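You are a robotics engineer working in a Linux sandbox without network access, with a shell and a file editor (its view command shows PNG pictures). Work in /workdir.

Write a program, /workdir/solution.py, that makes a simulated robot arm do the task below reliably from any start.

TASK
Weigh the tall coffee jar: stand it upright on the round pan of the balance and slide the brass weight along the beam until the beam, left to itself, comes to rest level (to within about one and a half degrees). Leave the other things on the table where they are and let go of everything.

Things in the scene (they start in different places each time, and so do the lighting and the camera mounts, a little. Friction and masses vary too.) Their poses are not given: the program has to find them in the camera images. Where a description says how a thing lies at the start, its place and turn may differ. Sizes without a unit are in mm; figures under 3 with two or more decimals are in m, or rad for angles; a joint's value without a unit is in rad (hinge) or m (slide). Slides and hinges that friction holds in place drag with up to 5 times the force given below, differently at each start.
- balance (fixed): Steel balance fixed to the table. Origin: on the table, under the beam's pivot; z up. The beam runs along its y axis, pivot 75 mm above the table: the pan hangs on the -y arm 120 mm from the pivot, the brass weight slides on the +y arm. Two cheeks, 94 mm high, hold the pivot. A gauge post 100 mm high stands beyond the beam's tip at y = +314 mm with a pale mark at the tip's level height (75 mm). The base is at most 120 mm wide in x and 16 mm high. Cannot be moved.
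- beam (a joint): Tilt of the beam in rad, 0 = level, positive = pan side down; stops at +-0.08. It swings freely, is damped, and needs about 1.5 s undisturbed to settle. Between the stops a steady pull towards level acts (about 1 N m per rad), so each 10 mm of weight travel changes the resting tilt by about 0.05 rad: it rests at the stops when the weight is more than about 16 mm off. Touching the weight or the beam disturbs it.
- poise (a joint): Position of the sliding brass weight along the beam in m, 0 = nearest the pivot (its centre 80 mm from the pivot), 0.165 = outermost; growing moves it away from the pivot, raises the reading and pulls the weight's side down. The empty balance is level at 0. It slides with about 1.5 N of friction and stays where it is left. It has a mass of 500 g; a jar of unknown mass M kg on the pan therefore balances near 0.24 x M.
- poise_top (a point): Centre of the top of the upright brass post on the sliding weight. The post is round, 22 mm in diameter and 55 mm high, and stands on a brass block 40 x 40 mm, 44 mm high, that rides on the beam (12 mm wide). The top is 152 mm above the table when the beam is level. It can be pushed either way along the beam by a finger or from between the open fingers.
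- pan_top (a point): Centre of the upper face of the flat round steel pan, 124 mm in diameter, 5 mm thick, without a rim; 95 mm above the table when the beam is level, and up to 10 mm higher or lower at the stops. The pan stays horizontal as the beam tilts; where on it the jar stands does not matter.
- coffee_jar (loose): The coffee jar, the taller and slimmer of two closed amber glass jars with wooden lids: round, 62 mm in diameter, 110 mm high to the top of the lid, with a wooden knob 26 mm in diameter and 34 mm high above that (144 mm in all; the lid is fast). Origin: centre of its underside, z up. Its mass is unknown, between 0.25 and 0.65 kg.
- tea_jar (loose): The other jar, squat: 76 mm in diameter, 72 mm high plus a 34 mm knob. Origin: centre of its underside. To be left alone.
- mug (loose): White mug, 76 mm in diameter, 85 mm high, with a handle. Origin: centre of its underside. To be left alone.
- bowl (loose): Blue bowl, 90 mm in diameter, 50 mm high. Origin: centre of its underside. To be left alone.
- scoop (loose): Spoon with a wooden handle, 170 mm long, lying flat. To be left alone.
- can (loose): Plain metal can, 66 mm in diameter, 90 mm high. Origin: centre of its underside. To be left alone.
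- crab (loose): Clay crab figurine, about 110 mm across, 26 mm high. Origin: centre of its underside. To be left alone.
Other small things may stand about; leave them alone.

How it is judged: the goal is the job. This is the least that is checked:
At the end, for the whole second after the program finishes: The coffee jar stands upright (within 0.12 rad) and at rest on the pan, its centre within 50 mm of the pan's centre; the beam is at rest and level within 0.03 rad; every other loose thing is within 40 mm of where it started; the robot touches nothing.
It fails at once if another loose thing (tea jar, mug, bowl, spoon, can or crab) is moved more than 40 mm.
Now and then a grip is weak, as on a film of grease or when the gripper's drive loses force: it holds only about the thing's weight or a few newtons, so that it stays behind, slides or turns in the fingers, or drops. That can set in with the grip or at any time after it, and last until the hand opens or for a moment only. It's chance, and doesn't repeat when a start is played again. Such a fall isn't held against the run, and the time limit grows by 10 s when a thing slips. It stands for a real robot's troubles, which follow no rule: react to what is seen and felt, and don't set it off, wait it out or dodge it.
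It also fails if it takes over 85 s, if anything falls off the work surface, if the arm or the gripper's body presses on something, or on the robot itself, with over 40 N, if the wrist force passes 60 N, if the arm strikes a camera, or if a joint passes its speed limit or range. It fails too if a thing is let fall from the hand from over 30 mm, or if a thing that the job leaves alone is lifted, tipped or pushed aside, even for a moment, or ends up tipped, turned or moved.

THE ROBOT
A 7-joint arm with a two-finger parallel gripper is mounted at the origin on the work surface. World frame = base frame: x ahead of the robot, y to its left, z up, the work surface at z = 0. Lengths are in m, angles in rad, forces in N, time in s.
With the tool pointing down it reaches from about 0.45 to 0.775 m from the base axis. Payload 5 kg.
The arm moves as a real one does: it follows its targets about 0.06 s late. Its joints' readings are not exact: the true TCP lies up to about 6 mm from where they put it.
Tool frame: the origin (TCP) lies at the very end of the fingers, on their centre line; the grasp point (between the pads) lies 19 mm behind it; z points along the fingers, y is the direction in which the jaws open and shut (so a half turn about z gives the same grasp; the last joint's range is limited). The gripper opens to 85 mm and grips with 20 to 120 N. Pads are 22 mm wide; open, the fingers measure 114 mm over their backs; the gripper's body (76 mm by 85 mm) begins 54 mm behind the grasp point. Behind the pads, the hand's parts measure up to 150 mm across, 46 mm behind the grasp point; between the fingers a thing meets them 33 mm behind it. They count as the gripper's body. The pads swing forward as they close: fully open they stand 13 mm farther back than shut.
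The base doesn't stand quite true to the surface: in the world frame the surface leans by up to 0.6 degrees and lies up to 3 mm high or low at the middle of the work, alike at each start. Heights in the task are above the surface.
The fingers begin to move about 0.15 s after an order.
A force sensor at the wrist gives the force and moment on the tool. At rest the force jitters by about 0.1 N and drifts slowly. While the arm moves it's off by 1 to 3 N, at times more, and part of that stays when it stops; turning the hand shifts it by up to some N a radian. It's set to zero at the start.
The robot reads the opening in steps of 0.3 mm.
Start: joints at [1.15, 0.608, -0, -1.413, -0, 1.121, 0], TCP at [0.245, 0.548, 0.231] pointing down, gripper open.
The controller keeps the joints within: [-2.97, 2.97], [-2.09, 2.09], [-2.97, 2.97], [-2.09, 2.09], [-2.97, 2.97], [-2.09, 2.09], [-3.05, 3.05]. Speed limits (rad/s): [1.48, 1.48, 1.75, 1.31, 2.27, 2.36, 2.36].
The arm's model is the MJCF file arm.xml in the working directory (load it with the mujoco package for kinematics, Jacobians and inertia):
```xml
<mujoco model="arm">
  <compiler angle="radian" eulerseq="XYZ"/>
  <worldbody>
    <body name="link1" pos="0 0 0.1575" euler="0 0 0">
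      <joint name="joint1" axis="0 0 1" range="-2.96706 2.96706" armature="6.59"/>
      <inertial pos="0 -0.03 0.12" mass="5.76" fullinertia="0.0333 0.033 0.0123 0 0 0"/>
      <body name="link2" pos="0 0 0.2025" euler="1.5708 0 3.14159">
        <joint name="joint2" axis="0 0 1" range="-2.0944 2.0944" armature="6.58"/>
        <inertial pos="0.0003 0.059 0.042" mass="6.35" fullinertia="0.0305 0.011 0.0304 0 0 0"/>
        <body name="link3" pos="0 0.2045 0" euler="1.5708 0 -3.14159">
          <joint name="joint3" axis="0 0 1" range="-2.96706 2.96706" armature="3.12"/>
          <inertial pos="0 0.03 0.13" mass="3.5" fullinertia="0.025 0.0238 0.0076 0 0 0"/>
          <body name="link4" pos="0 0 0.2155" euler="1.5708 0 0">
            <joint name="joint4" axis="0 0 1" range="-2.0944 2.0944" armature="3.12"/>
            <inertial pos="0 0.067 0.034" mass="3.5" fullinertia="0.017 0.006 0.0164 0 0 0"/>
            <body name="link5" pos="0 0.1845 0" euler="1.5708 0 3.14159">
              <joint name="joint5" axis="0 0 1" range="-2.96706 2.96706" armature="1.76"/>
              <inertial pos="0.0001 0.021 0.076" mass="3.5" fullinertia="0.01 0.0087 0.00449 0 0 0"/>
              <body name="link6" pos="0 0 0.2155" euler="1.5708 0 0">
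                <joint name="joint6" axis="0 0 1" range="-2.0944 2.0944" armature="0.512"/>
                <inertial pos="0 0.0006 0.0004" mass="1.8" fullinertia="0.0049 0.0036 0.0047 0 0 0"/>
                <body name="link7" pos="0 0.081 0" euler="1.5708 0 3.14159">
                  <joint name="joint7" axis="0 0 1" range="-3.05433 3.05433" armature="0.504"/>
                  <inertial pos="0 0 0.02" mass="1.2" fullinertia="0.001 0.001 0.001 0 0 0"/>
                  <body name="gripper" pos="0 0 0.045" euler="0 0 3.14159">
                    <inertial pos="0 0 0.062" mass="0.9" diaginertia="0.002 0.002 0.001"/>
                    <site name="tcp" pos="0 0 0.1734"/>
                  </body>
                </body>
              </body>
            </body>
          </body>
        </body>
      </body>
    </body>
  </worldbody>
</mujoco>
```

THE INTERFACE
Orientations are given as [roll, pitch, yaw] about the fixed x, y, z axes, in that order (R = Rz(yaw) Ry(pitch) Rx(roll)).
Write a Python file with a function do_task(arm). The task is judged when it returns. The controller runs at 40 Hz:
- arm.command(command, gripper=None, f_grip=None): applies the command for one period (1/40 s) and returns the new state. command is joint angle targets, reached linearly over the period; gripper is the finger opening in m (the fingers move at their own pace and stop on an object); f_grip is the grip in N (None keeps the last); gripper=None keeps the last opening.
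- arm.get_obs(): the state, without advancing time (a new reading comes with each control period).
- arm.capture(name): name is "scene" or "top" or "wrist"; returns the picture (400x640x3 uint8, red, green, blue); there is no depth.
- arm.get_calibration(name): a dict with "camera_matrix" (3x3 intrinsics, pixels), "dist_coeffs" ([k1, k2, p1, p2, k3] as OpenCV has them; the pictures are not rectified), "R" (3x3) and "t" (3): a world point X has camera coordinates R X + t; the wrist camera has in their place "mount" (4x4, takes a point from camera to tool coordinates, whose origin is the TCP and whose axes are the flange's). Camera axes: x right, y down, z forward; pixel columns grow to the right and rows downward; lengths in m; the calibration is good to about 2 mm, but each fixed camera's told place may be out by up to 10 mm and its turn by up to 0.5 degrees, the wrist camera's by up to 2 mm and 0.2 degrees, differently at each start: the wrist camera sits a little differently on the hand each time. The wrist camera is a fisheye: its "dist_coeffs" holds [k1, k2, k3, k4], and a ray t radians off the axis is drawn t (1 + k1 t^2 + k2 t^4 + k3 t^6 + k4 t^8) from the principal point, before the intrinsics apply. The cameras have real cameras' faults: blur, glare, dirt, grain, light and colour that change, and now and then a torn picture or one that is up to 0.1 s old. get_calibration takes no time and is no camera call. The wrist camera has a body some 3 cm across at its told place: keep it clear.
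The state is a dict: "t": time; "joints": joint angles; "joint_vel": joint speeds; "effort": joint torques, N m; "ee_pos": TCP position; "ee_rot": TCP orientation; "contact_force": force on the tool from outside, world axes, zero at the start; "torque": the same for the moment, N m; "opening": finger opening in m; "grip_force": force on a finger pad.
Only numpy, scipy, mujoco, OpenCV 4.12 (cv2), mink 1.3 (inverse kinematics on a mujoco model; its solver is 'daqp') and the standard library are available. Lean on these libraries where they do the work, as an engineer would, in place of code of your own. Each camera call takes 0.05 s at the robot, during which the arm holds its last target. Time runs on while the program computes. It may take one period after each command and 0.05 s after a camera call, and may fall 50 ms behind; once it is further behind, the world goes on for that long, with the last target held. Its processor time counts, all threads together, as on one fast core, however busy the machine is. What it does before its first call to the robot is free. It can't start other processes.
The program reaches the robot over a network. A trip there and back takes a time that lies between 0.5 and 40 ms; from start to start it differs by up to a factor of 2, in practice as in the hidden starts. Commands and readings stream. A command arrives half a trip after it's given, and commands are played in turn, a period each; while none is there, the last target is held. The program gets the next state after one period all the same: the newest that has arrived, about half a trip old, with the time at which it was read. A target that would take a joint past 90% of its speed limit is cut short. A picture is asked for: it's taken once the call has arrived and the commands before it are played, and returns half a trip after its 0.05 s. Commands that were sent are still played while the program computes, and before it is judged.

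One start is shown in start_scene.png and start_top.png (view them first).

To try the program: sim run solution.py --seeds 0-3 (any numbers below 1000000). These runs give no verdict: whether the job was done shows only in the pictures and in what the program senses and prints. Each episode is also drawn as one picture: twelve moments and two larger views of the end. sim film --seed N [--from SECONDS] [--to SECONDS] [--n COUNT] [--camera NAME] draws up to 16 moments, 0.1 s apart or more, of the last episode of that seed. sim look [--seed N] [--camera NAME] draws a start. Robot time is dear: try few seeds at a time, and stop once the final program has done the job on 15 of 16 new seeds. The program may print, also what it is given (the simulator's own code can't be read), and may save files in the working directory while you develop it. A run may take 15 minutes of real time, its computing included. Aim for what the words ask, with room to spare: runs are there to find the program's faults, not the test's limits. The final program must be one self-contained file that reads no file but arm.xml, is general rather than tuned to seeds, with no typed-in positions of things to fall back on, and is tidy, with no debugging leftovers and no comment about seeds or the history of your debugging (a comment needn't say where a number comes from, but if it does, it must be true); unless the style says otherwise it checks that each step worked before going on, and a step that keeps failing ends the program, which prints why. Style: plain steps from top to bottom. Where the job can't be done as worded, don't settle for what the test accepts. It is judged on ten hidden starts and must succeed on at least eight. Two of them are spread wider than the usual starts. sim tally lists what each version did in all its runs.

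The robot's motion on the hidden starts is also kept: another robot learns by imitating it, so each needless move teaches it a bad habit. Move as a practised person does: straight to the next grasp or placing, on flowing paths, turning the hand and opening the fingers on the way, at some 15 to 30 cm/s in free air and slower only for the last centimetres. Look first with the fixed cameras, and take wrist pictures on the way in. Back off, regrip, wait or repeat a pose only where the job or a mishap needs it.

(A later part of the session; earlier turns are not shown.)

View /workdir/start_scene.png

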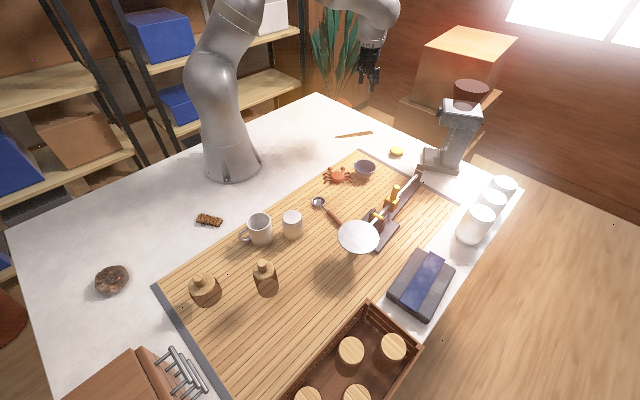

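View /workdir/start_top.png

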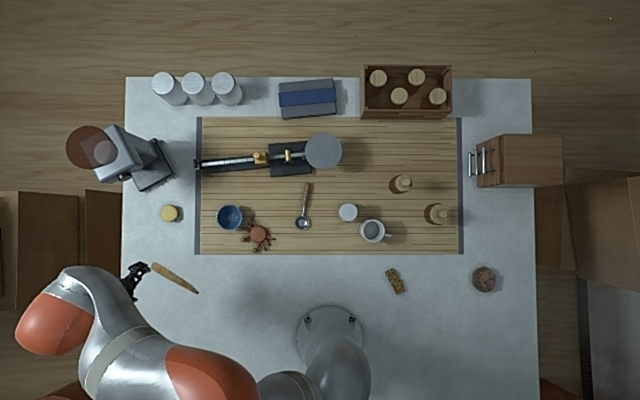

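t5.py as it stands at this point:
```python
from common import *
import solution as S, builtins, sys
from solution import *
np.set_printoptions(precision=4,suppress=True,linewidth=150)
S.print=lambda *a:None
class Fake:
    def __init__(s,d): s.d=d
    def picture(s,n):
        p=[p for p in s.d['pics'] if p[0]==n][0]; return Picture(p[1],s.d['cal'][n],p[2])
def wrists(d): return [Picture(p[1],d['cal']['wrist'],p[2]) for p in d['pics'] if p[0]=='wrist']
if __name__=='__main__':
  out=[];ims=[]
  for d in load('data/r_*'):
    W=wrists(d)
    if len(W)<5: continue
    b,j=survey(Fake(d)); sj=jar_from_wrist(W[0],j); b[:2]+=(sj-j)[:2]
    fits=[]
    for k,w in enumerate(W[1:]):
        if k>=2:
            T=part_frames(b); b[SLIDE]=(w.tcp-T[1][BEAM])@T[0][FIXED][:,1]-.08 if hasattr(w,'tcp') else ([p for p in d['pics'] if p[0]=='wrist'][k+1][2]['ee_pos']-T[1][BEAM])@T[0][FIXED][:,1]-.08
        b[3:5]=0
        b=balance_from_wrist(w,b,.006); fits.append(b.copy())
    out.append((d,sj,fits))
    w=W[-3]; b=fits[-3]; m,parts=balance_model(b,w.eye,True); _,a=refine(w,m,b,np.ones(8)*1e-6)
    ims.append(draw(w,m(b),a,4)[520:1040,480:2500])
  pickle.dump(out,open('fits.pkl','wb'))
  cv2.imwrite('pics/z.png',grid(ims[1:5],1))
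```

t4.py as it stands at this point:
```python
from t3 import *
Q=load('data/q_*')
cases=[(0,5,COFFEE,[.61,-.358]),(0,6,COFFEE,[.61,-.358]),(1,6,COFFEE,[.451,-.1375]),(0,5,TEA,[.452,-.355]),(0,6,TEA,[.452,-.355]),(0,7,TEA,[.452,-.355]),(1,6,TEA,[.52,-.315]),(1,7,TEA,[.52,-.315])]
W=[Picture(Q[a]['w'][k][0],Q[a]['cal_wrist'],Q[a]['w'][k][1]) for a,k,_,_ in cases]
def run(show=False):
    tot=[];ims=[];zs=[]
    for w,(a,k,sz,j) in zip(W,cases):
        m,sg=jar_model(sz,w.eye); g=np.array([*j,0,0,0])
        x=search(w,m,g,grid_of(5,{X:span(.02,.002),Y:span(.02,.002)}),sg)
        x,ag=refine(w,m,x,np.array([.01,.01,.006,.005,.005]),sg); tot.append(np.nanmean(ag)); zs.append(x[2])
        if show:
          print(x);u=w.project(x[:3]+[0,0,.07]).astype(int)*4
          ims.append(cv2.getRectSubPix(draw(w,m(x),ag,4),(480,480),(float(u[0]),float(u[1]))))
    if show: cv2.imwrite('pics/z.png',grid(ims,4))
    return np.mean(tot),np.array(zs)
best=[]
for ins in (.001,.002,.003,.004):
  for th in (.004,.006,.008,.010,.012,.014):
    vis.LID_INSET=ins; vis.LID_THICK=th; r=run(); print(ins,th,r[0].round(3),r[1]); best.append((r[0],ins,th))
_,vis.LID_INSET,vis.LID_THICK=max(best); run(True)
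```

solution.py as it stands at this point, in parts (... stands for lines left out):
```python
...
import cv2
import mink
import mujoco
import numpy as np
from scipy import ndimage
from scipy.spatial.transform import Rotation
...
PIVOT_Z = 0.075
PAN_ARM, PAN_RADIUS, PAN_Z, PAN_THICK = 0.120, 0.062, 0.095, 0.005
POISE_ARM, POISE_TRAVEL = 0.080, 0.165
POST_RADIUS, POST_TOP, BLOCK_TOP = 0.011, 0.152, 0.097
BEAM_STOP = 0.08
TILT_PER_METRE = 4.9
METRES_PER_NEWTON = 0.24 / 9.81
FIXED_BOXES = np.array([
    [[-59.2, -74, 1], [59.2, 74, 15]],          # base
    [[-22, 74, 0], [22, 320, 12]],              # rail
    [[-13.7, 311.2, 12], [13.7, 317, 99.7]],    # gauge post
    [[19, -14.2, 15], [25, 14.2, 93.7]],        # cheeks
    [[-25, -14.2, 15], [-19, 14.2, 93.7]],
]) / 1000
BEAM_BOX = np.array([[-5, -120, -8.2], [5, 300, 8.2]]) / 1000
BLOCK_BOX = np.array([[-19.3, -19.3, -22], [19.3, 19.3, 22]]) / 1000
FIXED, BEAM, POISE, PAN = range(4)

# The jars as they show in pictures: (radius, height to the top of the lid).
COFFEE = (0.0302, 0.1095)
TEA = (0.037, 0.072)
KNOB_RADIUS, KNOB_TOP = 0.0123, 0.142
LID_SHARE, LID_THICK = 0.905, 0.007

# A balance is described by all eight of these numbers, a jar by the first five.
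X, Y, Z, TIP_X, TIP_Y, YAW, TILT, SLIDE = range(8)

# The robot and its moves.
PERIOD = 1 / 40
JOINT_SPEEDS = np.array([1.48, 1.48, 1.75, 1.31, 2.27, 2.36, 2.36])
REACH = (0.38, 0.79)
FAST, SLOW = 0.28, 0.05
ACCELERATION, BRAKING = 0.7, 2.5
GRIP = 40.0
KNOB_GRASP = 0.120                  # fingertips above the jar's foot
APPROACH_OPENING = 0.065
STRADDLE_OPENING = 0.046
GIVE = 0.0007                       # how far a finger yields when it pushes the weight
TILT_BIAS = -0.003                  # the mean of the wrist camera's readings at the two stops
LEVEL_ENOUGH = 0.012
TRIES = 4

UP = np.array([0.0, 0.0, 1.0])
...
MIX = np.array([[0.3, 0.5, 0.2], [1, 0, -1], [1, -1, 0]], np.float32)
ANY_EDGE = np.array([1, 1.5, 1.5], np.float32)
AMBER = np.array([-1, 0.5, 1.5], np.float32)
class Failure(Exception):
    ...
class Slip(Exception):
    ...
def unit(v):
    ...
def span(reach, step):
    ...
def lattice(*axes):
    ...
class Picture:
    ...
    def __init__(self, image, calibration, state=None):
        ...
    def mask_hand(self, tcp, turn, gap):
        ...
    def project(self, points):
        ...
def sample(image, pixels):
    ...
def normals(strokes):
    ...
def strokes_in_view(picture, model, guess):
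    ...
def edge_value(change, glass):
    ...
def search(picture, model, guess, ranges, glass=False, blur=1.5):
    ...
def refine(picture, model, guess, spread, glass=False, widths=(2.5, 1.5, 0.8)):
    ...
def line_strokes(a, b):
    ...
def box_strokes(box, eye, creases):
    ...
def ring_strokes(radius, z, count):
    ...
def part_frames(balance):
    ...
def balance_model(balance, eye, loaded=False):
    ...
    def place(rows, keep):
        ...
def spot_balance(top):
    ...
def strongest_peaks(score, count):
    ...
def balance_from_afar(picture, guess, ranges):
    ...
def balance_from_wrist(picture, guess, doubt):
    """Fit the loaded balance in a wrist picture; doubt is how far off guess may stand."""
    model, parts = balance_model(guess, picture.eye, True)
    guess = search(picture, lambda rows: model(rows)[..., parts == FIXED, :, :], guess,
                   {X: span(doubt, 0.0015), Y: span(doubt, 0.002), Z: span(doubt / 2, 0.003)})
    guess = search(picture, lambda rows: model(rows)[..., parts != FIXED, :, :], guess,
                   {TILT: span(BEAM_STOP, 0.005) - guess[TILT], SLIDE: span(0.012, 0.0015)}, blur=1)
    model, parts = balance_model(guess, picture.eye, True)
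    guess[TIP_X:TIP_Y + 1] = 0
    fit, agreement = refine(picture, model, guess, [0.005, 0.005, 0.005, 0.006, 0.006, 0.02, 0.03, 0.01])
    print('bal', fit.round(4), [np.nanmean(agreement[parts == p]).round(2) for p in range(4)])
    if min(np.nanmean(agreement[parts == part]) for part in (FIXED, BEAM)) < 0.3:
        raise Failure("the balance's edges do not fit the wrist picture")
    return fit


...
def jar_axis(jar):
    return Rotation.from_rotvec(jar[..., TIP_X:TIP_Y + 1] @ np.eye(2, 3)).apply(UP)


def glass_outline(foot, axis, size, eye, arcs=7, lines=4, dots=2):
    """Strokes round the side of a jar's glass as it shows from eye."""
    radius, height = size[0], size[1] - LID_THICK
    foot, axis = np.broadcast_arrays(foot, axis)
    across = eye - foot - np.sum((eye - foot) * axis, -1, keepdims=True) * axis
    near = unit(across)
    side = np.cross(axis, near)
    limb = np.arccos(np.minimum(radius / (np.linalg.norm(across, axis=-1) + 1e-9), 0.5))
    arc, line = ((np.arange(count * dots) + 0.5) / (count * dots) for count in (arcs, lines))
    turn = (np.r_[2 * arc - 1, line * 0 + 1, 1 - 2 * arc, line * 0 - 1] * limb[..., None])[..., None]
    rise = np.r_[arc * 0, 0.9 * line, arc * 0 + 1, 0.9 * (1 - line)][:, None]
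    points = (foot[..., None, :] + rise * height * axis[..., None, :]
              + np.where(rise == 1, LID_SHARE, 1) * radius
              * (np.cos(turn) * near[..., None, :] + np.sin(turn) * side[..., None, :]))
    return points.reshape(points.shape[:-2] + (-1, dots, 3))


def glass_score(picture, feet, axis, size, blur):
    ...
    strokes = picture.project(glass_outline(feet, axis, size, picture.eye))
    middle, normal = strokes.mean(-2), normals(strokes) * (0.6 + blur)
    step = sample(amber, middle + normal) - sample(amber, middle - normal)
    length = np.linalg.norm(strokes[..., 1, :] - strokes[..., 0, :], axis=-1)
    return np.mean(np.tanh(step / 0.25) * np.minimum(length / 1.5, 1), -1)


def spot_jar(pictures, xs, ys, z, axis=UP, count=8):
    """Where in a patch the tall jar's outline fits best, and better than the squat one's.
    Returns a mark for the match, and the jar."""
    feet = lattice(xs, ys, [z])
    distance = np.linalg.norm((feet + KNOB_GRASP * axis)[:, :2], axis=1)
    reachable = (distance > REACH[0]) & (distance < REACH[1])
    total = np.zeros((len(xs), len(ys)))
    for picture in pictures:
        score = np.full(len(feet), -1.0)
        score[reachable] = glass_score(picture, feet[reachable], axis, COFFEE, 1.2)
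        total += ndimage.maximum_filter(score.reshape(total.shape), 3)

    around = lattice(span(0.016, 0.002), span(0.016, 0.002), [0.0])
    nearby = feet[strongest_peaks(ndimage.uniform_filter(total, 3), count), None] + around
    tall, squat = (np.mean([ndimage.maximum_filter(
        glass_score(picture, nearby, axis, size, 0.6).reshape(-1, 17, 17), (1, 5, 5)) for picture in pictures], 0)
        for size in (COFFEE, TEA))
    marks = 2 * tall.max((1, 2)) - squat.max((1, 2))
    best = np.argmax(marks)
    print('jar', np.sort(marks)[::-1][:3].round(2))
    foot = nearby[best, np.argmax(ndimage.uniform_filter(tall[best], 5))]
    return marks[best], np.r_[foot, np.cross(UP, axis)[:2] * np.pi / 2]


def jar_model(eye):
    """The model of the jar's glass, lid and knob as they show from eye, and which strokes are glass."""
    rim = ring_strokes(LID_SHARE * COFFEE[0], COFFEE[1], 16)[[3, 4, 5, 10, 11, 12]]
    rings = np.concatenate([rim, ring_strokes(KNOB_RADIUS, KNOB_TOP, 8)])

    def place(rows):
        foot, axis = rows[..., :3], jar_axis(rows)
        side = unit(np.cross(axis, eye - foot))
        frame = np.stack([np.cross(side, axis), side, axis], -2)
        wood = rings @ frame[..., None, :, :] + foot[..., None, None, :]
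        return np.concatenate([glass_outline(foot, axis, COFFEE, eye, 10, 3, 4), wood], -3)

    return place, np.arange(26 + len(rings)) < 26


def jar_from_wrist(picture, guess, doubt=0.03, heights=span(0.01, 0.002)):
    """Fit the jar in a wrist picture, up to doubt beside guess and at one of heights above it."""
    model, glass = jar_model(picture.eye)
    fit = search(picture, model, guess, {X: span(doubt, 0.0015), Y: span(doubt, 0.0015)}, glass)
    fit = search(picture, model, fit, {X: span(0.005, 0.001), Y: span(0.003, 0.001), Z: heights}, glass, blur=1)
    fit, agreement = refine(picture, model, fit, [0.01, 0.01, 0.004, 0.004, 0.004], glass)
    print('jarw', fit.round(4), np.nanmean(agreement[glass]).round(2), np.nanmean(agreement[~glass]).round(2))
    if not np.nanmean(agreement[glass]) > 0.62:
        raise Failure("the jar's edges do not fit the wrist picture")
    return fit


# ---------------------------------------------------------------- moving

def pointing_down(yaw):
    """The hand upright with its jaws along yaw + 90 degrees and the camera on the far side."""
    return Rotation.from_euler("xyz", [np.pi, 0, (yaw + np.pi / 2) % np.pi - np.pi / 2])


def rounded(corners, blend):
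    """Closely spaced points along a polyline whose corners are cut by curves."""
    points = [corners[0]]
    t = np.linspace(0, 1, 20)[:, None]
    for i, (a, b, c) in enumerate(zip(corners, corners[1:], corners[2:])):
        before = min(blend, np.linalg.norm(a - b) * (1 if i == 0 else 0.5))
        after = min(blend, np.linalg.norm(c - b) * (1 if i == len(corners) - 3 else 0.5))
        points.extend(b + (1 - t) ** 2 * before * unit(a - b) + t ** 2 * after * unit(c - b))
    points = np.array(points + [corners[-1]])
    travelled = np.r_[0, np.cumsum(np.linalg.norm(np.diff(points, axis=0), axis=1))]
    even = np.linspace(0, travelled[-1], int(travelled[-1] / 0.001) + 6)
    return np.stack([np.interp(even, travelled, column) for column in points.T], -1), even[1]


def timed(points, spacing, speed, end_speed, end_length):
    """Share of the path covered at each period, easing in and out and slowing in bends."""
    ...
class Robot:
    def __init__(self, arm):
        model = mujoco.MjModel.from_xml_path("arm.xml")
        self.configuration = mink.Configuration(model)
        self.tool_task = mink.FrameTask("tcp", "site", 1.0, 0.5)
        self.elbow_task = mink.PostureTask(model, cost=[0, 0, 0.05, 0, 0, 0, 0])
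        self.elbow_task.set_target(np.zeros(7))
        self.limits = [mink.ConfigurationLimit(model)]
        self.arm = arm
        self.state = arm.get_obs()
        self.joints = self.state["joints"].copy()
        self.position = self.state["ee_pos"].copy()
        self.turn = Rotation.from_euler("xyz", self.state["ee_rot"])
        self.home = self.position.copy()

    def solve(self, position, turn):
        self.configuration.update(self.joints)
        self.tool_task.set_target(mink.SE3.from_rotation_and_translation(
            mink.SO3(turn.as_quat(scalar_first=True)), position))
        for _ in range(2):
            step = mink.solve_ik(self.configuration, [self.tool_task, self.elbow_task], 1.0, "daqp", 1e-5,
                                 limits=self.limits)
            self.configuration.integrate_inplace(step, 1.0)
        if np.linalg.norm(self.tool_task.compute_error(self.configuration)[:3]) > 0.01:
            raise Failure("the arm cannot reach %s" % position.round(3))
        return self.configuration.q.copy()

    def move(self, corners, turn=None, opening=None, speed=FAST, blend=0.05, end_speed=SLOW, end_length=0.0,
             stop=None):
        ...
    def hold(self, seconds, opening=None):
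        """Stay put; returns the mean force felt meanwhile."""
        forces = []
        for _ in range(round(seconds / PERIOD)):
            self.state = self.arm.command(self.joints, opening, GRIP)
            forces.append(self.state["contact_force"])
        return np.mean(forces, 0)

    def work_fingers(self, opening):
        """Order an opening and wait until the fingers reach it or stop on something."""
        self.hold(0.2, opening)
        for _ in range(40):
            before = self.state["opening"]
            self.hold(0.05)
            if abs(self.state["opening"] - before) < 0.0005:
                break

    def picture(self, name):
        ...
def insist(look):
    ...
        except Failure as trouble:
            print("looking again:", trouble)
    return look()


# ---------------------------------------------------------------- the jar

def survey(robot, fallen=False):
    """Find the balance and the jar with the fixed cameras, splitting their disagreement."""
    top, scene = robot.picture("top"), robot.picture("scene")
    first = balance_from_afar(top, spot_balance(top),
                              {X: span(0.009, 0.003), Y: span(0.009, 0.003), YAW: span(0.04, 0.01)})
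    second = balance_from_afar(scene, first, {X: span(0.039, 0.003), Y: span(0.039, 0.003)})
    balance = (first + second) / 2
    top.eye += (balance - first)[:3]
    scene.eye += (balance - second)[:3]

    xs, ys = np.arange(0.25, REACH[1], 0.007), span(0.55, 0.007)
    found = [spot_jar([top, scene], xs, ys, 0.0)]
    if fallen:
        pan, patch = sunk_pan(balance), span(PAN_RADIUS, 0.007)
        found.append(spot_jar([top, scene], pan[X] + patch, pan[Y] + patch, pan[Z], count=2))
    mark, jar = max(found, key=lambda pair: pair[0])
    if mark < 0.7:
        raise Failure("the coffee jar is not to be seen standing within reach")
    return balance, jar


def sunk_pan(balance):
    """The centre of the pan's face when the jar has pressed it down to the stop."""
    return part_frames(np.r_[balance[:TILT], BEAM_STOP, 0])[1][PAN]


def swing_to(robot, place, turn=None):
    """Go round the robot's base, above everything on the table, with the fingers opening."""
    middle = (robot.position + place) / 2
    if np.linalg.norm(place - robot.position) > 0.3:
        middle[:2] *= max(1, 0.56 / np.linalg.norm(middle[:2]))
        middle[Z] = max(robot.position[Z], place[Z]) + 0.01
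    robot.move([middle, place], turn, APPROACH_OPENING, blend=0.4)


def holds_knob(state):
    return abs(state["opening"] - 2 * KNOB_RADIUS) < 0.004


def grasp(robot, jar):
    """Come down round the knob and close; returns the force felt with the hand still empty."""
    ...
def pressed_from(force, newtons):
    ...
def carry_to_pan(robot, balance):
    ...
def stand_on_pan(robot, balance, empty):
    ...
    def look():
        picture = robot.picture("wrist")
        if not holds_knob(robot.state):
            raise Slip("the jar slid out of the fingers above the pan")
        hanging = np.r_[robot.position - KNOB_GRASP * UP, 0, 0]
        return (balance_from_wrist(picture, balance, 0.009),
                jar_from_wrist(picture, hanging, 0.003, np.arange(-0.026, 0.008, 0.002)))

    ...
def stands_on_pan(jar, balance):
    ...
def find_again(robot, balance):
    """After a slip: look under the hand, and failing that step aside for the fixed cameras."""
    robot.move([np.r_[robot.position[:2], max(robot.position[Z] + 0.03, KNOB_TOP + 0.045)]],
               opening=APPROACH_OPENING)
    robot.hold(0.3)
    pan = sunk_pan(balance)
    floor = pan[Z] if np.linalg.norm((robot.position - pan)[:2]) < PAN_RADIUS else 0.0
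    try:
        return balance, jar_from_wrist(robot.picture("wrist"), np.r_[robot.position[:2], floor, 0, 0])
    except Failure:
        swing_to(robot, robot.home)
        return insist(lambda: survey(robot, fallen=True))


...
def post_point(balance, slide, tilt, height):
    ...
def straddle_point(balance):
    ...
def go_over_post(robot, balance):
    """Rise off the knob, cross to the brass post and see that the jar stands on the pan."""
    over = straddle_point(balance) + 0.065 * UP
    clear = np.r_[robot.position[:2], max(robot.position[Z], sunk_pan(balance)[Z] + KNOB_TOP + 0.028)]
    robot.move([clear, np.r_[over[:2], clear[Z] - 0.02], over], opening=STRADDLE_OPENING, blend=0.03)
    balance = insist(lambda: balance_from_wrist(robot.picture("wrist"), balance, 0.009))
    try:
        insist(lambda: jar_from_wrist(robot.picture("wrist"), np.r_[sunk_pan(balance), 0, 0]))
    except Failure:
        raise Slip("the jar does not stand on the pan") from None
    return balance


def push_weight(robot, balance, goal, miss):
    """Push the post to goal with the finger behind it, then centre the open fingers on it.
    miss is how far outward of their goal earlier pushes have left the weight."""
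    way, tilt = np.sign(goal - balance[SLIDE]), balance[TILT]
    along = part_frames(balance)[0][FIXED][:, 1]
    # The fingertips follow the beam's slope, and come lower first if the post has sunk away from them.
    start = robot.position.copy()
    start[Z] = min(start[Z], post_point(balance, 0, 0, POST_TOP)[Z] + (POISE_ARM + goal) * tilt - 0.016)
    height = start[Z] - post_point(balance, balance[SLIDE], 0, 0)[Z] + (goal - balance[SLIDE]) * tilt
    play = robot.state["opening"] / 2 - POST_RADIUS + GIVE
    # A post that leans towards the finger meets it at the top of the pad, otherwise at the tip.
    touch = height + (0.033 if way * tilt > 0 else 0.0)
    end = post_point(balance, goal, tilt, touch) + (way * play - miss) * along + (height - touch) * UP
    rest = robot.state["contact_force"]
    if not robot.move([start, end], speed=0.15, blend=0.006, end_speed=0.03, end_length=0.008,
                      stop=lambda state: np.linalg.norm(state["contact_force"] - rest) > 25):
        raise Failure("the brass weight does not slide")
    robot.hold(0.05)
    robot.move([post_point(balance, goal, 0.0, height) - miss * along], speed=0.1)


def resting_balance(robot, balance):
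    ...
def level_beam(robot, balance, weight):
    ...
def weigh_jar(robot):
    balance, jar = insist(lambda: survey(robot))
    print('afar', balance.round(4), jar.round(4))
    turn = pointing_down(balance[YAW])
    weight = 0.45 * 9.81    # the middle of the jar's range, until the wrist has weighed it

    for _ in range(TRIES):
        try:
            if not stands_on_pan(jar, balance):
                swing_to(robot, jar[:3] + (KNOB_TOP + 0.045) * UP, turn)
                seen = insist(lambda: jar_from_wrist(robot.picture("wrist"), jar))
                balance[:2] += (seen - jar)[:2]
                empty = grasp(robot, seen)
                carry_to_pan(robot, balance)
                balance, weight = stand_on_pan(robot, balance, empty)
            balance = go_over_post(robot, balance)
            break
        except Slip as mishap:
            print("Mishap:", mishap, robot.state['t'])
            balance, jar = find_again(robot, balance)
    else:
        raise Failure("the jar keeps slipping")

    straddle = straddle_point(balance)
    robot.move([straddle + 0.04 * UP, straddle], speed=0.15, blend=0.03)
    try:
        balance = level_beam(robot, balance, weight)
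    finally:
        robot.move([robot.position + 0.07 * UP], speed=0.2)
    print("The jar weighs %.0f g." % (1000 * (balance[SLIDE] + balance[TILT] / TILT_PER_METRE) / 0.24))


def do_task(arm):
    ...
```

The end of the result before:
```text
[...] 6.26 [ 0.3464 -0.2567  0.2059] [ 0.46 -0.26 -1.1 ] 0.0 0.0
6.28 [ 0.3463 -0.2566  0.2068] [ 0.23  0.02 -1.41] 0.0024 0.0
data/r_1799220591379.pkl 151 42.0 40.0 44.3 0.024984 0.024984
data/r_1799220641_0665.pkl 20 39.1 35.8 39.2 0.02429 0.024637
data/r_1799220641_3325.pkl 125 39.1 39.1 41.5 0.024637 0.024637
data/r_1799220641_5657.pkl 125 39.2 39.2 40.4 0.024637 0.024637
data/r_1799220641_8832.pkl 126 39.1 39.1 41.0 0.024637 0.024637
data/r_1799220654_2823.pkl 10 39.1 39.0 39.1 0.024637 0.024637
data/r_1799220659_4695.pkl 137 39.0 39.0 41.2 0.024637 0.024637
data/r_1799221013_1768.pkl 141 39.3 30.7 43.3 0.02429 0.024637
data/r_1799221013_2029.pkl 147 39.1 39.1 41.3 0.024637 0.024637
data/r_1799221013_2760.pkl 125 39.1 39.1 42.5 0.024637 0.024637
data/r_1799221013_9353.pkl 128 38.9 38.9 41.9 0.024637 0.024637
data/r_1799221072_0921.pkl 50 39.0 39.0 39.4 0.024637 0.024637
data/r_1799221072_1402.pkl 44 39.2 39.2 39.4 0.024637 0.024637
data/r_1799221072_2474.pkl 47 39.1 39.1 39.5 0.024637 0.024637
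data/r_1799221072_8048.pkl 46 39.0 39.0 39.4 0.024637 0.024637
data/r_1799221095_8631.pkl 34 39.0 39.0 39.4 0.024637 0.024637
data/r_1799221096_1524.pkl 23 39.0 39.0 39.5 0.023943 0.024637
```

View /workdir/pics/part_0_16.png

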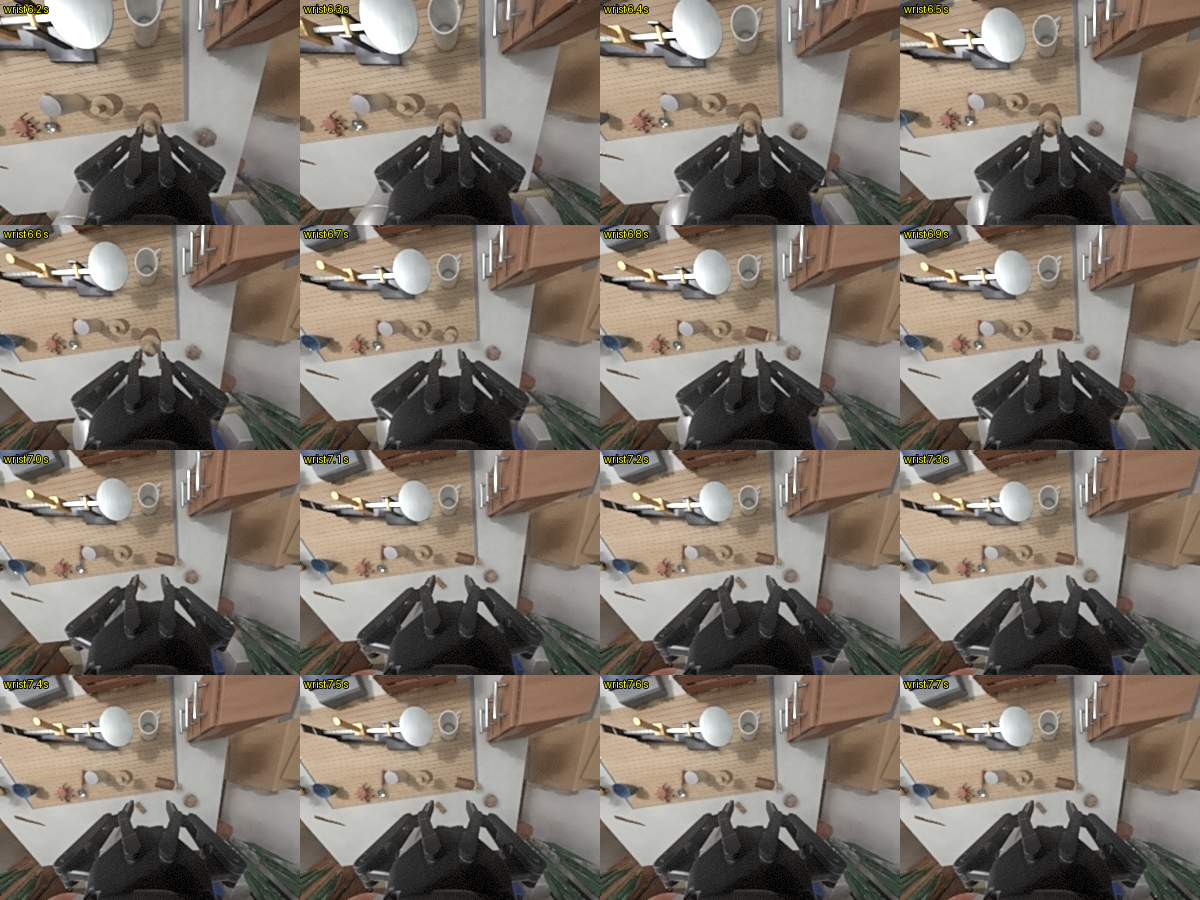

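```bash
cd /workdir; python - <<'E'
s=open('solution.py').read()
def rep(a,b):
    global s
    assert a in s,a
    s=s.replace(a,b)
def between(a,b,new):
    global s
    i=s.index(a); j=s.index(b,i); s=s[:i]+new+s[j:]
rep('''# A balance is described by all eight of these numbers, a jar by the first five.
X, Y, Z, TIP_X, TIP_Y, YAW, TILT, SLIDE = range(8)
''','''# The numbers that describe a balance; a jar has X, Y, Z of its foot, then LEAN and HEADING.
X, Y, Z, TIP_X, TIP_Y, YAW, TILT, SLIDE = range(8)
LEAN, HEADING = 3, 4
''')
rep('''    return Rotation.from_rotvec(jar[..., TIP_X:TIP_Y + 1] @ np.eye(2, 3)).apply(UP)
''','''    return Rotation.from_euler("yz", jar[..., LEAN:]).apply(UP)
''')
rep('''    across = eye - foot - np.sum((eye - foot) * axis, -1, keepdims=True) * axis
''','''    above = np.sum((eye - foot) * axis, -1, keepdims=True)
    across = eye - foot - above * axis
''')
rep('''    points = (foot[..., None, :] + rise''','''    facing = np.where(rise == 0, np.sign(above[..., None]), 1)    # from below, the foot's far rim shows
    points = (foot[..., None, :] + rise''')
rep("* (np.cos(turn) * near[","* (facing * np.cos(turn) * near[")
rep("def spot_jar(pictures, xs, ys, z, axis=UP, count=8):","def spot_jar(pictures, xs, ys, z, attitude=(0, 0), count=8):")
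rep('''    feet = lattice(xs, ys, [z])
    distance = np.linalg.norm((feet + KNOB_GRASP * axis)[:, :2], axis=1)
''','''    feet, axis = lattice(xs, ys, [z]), jar_axis(np.r_[0, 0, 0, attitude])
    distance = np.linalg.norm((feet + COFFEE[1] / 2 * axis)[:, :2], axis=1)
''')
rep("np.r_[foot, np.cross(UP, axis)[:2] * np.pi / 2]","np.r_[foot, attitude]")
rep("REACH = (0.38, 0.79)","REACH = (0.36, 0.79)")
rep('''    rings = np.concatenate([rim, ring_strokes(KNOB_RADIUS, KNOB_TOP, 8)])
''','''    flanks = [line_strokes(np.array([0, y, COFFEE[1] + 0.004]), np.array([0, y, KNOB_TOP]))
              for y in (-KNOB_RADIUS, KNOB_RADIUS)]
    rings = np.concatenate([rim, ring_strokes(KNOB_RADIUS, KNOB_TOP, 8), *flanks])
''')
s=s.replace("rings = np.concatenate([rim,","lid = np.concatenate([rim,").replace("wood = rings @","wood = lid @").replace("len(rings)","len(lid)")
between("def jar_from_wrist","# ---------------------------------------------------------------- moving",'''def jar_from_wrist(picture, guess, doubt=0.03, heights=span(0.01, 0.002)):
    """Fit the upright jar in a wrist picture, up to doubt beside guess and at one of heights above it."""
    model, glass = jar_model(picture.eye)
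    fit = search(picture, model, guess, {X: span(doubt, 0.0015), Y: span(doubt, 0.0015)}, glass)
    fit = search(picture, model, fit, {X: span(0.005, 0.001), Y: span(0.003, 0.001), Z: heights}, glass, blur=1)
    fit, agreement = refine(picture, model, fit, [0.01, 0.01, 0.004, 0.004, 0.01], glass)
    print('jarw', fit.round(4), np.nanmean(agreement[glass]).round(2), np.nanmean(agreement[~glass]).round(2))
    if not np.nanmean(agreement[glass]) > 0.62:
        raise Failure("the jar's edges do not fit the wrist picture")
    return fit


def lying_jar_from_wrist(picture, guess):
    """Fit the fallen jar in a wrist picture, with its knob at either end."""
    model, glass = jar_model(picture.eye)
    flipped = guess + np.r_[(COFFEE[1] - LID_THICK) * jar_axis(guess), 0, np.pi]
    fits = []
    for fit in (guess, flipped):
        for reach, step, blur in ((0.03, 0.003, 2.5), (0.008, 0.001, 1.0)):
            ranges = {X: span(reach, step), Y: span(reach, step), HEADING: span(7 * reach, 14 * step)}
            fit = search(picture, model, fit, ranges, glass, blur)
        fits.append(refine(picture, model, fit, [0.01, 0.01, 0.003, 0.004, 0.05], glass))
    fit, agreement = max(fits, key=lambda pair: np.nanmean(pair[1]))
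    print('lying', [(f.round(3), np.nanmean(a[glass]).round(2), np.nanmean(a[~glass]).round(2)) for f, a in fits])
    if not np.nanmean(agreement[glass]) > 0.55:
        raise Failure("the fallen jar's edges do not fit the wrist picture")
    return fit


''')
between("def pointing_down","def rounded",'''def hand_turn(angles):
    """The hand's rotation for (pitch, yaw); at no pitch it points down, the camera towards yaw."""
    return Rotation.from_euler("xyz", [np.pi, *angles])


def wrapped(angle, period=2 * np.pi):
    return (angle + period / 2) % period - period / 2


''')
rep("self.limits = [mink.ConfigurationLimit(model)]","self.limits = [mink.ConfigurationLimit(model, min_distance_from_limits=0.03)]")
rep('''self.turn = Rotation.from_euler("xyz", self.state["ee_rot"])''','''self.angles = self.state["ee_rot"][1:].copy()
        self.grip = GRIP''')
between("    def solve(","    def work_fingers",'''    def solve(self, joints, position, angles):
        self.configuration.update(joints)
        self.tool_task.set_target(mink.SE3.from_rotation_and_translation(
            mink.SO3(hand_turn(angles).as_quat(scalar_first=True)), position))
        for _ in range(2):
            step = mink.solve_ik(self.configuration, [self.tool_task, self.elbow_task], 1.0, "daqp", 1e-5,
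                                 limits=self.limits)
            self.configuration.integrate_inplace(step, 1.0)
        if np.linalg.norm(self.tool_task.compute_error(self.configuration) * [1, 1, 1, 0.2, 0.2, 0.2]) > 0.006:
            raise Failure("the arm cannot reach %s" % position.round(3))
        return self.configuration.q.copy()

    def can_follow(self, poses):
        """Whether the arm can pass smoothly through these (position, angles) in turn."""
        joints, rows = self.joints, [np.r_[pose] for pose in [(self.position, self.angles), *poses]]
        try:
            for pose in np.concatenate([np.linspace(a, b, 25) for a, b in zip(rows, rows[1:])]):
                before, joints = joints, self.solve(joints, pose[:3], pose[3:])
                if np.abs(joints - before).max() > 0.4:
                    return False
        except Failure:
            return False
        return True

    def move(self, corners, angles=None, opening=None, speed=FAST, blend=0.05, end_speed=SLOW, end_length=0.0,
             stop=None):
        """Sweep through corners, turning the hand on the way. Returns False if stop(state) cut it short."""
        corners = np.array([self.position, *corners])
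        progress = np.r_[0, np.cumsum(np.linalg.norm(np.diff(corners, axis=0), axis=1) + 1e-6)]
        turning = np.outer(progress / progress[-1], np.subtract(self.angles if angles is None else angles, self.angles))
        points, spacing = rounded(np.c_[corners, TURN_LEVER * (self.angles + turning)], blend)
        if spacing < 1e-5:
            return True
        shares = timed(points, spacing, speed, min(end_speed, speed), end_length)
        even = np.linspace(0, 1, len(points))
        pose, clock, pace, stopping = points[0], 0.0, 1.0, False
        while clock < len(shares) - 1 and pace > 0:
            clock += pace
            share = np.interp(clock, np.arange(len(shares)), shares)
            before, pose = pose, np.array([np.interp(share, even, column) for column in points.T])
            self.position, self.angles = pose[:3], pose[3:] / TURN_LEVER
            joints = self.solve(self.joints, self.position, self.angles)
            strain = np.max(np.abs(joints - self.joints) / (JOINT_SPEEDS * PERIOD))
            self.joints = joints
            self.state = self.arm.command(joints, opening, self.grip)
            stopping = stopping or (stop is not None and stop(self.state))
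            if stopping:
                pace *= 1 - BRAKING * PERIOD ** 2 / (np.linalg.norm(pose - before) + 1e-9)
            else:
                pace = min(1.0, pace + 0.05, pace * 0.65 / (strain + 1e-6))
        return not stopping

    def hold(self, seconds, opening=None):
        """Stay put; returns the mean force felt meanwhile."""
        forces = []
        for _ in range(round(seconds / PERIOD)):
            self.state = self.arm.command(self.joints, opening, self.grip)
            forces.append(self.state["contact_force"])
        return np.mean(forces, 0)

''')
rep("GRIP = 40.0\n","TURN_LEVER = 0.25                   # path length that a radian of the hand's turn counts for\nGRIP, FIRM_GRIP = 40.0, 110.0\n")
rep('''    if fallen:
        pan, patch = sunk_pan(balance), span(PAN_RADIUS, 0.007)
        found.append(spot_jar([top, scene], pan[X] + patch, pan[Y] + patch, pan[Z], count=2))
''','''    if fallen_at is not None:
        pan, patch = sunk_pan(balance), span(PAN_RADIUS, 0.007)
        found.append(spot_jar([top, scene], pan[X] + patch, pan[Y] + patch, pan[Z], count=2))
        patch = span(0.3, 0.008)
        found += [spot_jar([top, scene], fallen_at[X] + patch, fallen_at[Y] + patch, COFFEE[0], (np.pi / 2, heading), 2)
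                  for heading in np.arange(16) * np.pi / 16]
''')
rep("def survey(robot, fallen=False):","def survey(robot, fallen_at=None):")
rep('''splitting their disagreement."""''','''splitting their disagreement.
    A jar that was dropped at fallen_at may also stand on the pan or lie on its side."""''')
rep("seen standing within reach","seen within reach")
rep("def swing_to(robot, place, turn=None):","def swing_to(robot, place, angles=None):")
rep("robot.move([middle, place], turn,","robot.move([middle, place], angles,")
rep('''        swing_to(robot, robot.home)
        return insist(lambda: survey(robot, fallen=True))
''','''        fallen_at = robot.position
        swing_to(robot, robot.home)
        return insist(lambda: survey(robot, fallen_at))


def plan_standing_up(robot, jar):
    """Hand poses that take the fallen jar by its knob and turn it upright where it lay.
    The hand leans over the knob's end at first, and ends leaning the other way, off the table's edge."""
    axis, bearing = jar_axis(jar), np.arctan2(jar[Y], jar[X])
    knob = jar[:3] + SIDE_GRASP * axis
    foot = jar[:3] + 0.08 * axis - COFFEE[0] * UP
    for camera_side, lean in ((1, 0.4), (-1, 0.5)):
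        behind = np.pi * (camera_side < 0)
        taking = (camera_side * lean, bearing + wrapped(jar[HEADING] + behind - bearing))
        taken = knob + 0.014 * hand_turn(taking).apply(UP)
        for aside in np.sign(bearing) * np.arange(0.3, 2.0, 0.2):
            leaving = (camera_side * (lean - np.pi / 2), bearing + wrapped(aside + behind))
            stood = foot + SIDE_GRASP * UP + 0.014 * hand_turn(leaving).apply(UP)
            over = np.r_[taken[:2], 0.2]
            poses = [(over, taking), (taken, taking), (over, taking), (stood + 0.13 * UP, leaving), (stood, leaving),
                     (stood + 0.09 * UP, leaving)]
            if robot.can_follow(poses):
                return poses, foot
    raise Failure("the fallen jar lies where the arm cannot stand it up")


def stand_up(robot, jar, upright):
    """Stand the fallen jar on its foot; returns where it then stands."""
    middle = jar[:3] + 0.07 * jar_axis(jar)
    viewpoint = middle[:2] - 0.04 * unit(middle[:2])
    swing_to(robot, np.r_[viewpoint * max(1, 0.42 / np.linalg.norm(viewpoint)), 0.2], upright)
    jar = insist(lambda: lying_jar_from_wrist(robot.picture("wrist"), jar))
    poses, foot = plan_standing_up(robot, jar)
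    (over, taking), (taken, _), _, (high, leaving), (stood, _), (clear, _) = poses
    print('plan', np.round(taking, 2), np.round(leaving, 2))

    robot.move([over], taking, opening=0.05)
    if not robot.move([taken], speed=0.12, end_speed=0.03, end_length=0.03,
                      stop=pressed_from(robot.hold(0.1), 5)):
        robot.move([over])
        raise Failure("something is in the way of the fallen jar's knob")
    robot.grip = FIRM_GRIP
    robot.work_fingers(0.0)
    print('side grip', robot.state['opening'], robot.state['contact_force'])
    held = (robot.move([over], speed=0.2, stop=lambda state: not holds_knob(state))
            and robot.move([high], leaving, stop=lambda state: not holds_knob(state)))
    if held:
        r=robot.move([stood - 0.012 * UP], speed=0.12, end_speed=0.02, end_length=0.03,
                   stop=pressed_from(robot.hold(0.1), 7))
        print('stood', r, robot.position - stood)
    robot.grip = GRIP
    robot.work_fingers(APPROACH_OPENING)
    robot.move([np.r_[robot.position[:2], max(clear[Z], robot.position[Z])]])
    robot.move([foot + 0.21 * UP], upright)
    if not held:
        raise Slip("the fallen jar slid out of the fingers")
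    return np.r_[foot, 0, 0]
''')
rep("APPROACH_OPENING = 0.065","SIDE_GRASP = 0.132                  # where the pads cross a fallen jar's axis, from its foot\nAPPROACH_OPENING = 0.065")
rep("turn = pointing_down(balance[YAW])","upright = (0.0, wrapped(balance[YAW], np.pi))    # jaws along the beam")
rep('''            if not stands_on_pan(jar, balance):
                swing_to(robot, jar[:3] + (KNOB_TOP + 0.045) * UP, turn)
                seen = insist(lambda: jar_from_wrist(robot.picture("wrist"), jar))
                balance[:2] += (seen - jar)[:2]
''','''            if jar[LEAN] > 1:
                jar = stand_up(robot, jar, upright)
            if not stands_on_pan(jar, balance):
                swing_to(robot, jar[:3] + (KNOB_TOP + 0.045) * UP, upright)
                seen = look_at_jar(robot, jar, "the jar does not stand where it was expected")
''')
between("    try:\n        insist(lambda: jar_from_wrist(robot.picture(\"wrist\"), np.r_[sunk_pan","def push_weight",'''    look_at_jar(robot, np.r_[sunk_pan(balance), 0, 0], "the jar does not stand on the pan")
    return balance


''')
rep("def holds_knob",'''def look_at_jar(robot, jar, complaint):
    try:
        return insist(lambda: jar_from_wrist(robot.picture("wrist"), jar))
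    except Failure:
        raise Slip(complaint) from None


def holds_knob''')
rep("balance_from_wrist(picture, balance, 0.009),\n","balance_from_wrist(picture, balance, 0.021),\n")
rep('''    model, parts = balance_model(guess, picture.eye, True)
    guess = search(picture, lambda rows: model(rows)[..., parts == FIXED, :, :], guess,
                   {X: span(doubt, 0.0015), Y: span(doubt, 0.002), Z: span(doubt / 2, 0.003)})
''','''    model, parts = balance_model(guess, picture.eye, True)
    guess = search(picture, lambda rows: model(rows)[..., parts == FIXED, :, :], guess,
                   {X: span(doubt, 0.0015), Y: span(doubt, 0.002), Z: span(min(doubt / 2, 0.006), 0.003)})
''')
open('solution.py','w').write(s)
E
cat > t8.py <<'E'
from t5 import *
import time
S.print=lambda *a: print(*a) if a[0]=='lying' else None
class F2:
    def __init__(s,d): s.d=d
    def picture(s,n):
        p=[p for p in s.d['pics'] if p[0]==n][1]; return Picture(p[1],s.d['cal'][n],p[2])
class A:
    def __init__(s,o): s.o=o
    def get_obs(s): return s.o
ims=[]
for n in ('0921','8048','2474','1402','8631'):
    d=load('data/r_*_'+n+'.pkl')[0]; w=wrists(d)[1]; o=[p for p in d['pics'] if p[0]=='wrist'][1][2]
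    t=time.time(); sj=S.spot_jar; ms=[]
    S.spot_jar=lambda *a,**k:(ms.append(sj(*a,**k)),ms[-1])[1]
    b,j=survey(F2(d),o['ee_pos']); S.spot_jar=sj; print(n,j,np.round([m[0] for m in ms],2),time.time()-t)
    j=lying_jar_from_wrist(w,j); m,gl=jar_model(w.eye); _,a=refine(w,m,j,np.ones(5)*1e-6,gl)
    u=w.project(j[:3]+.07*jar_axis(j))*4
    ims.append(cv2.getRectSubPix(draw(w,m(j),a,4),(500,500),(float(u[0]),float(u[1]))))
    t=time.time()
    try: print([np.round(p[1],2) for p in plan_standing_up(Robot(A(o)),j)[0]][2:4],time.time()-t)
    except Failure as e: print(e,time.time()-t)
cv2.imwrite('pics/z.png',grid(ims,3))
E
python t8.py
```

View /workdir/pics/z.png

```text
0921 [ 0.4681 -0.1888  0.0302  1.5708  0.    ] [0.61 0.32 0.98 0.86 0.4  0.46 0.55 0.58 0.49 0.5  0.4  0.36 0.3  0.27 0.28 0.4  0.41 0.64] 1.9904210567474365
lying [(array([ 0.465, -0.194,  0.034,  1.571,  0.058]), np.float64(0.75), np.float64(0.23)), (array([ 0.556, -0.19 ,  0.024,  1.572,  3.16 ]), np.float64(0.83), np.float64(0.6))]
the fallen jar lies where the arm cannot stand it up 0.08406925201416016
8048 [ 0.3602 -0.1338  0.0302  1.5708  0.1963] [0.66 0.34 0.89 1.06 0.83 0.73 0.64 0.46 0.47 0.47 0.44 0.35 0.48 0.48 0.45 0.46 0.42 0.48] 1.9788784980773926
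lying [(array([ 0.354, -0.138,  0.033,  1.571,  0.194]), np.float64(0.7), np.float64(0.48)), (array([ 0.45 , -0.117,  0.029,  1.57 ,  3.494]), np.float64(0.49), np.float64(0.51))]
[array([0.4 , 0.19]), array([-1.17, -2.27])] 0.17846083641052246
2474 [ 0.677  -0.4035  0.0302  1.5708  2.3562] [0.65 0.37 0.48 0.43 0.42 0.54 0.47 0.39 0.43 0.54 0.47 0.54 0.41 0.63 1.04 0.9  0.39 0.41] 1.78792142868042
lying [(array([ 0.67 , -0.411,  0.026,  1.571,  2.403]), np.float64(0.64), np.float64(0.34)), (array([ 0.593, -0.341,  0.023,  1.572,  5.545]), np.float64(0.8), np.float64(0.54))]
the fallen jar lies where the arm cannot stand it up 0.061516761779785156
1402 [ 0.5583 -0.2621  0.0302  1.5708  1.1781] [0.63 0.41 0.39 0.57 0.43 0.44 0.52 0.89 1.   0.54 0.54 0.47 0.47 0.35 0.45 0.47 0.33 0.52] 1.813843011856079
lying [(array([ 0.546, -0.261,  0.028,  1.571,  1.088]), np.float64(0.67), np.float64(0.12)), (array([ 0.59 , -0.172,  0.024,  1.571,  4.26 ]), np.float64(0.72), np.float64(0.44))]
[array([ 0.4 , -2.02]), array([-1.17, -1.18])] 0.0904240608215332
8631 [ 0.3338 -0.4421  0.0302  1.5708  1.1781] [0.67 0.37 0.31 0.33 0.49 0.52 0.52 0.78 1.01 0.8  0.43 0.4  0.36 0.37 0.37 0.26 0.36 0.4 ] 1.8582944869995117
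lying [(array([ 0.324, -0.441,  0.029,  1.571,  1.181]), np.float64(0.73), np.float64(0.21)), (array([ 0.36 , -0.35 ,  0.025,  1.57 ,  4.325]), np.float64(0.76), np.float64(0.56))]
[array([ 0.4 , -1.96]), array([-1.17, -1.87])] 0.10219550132751465
```

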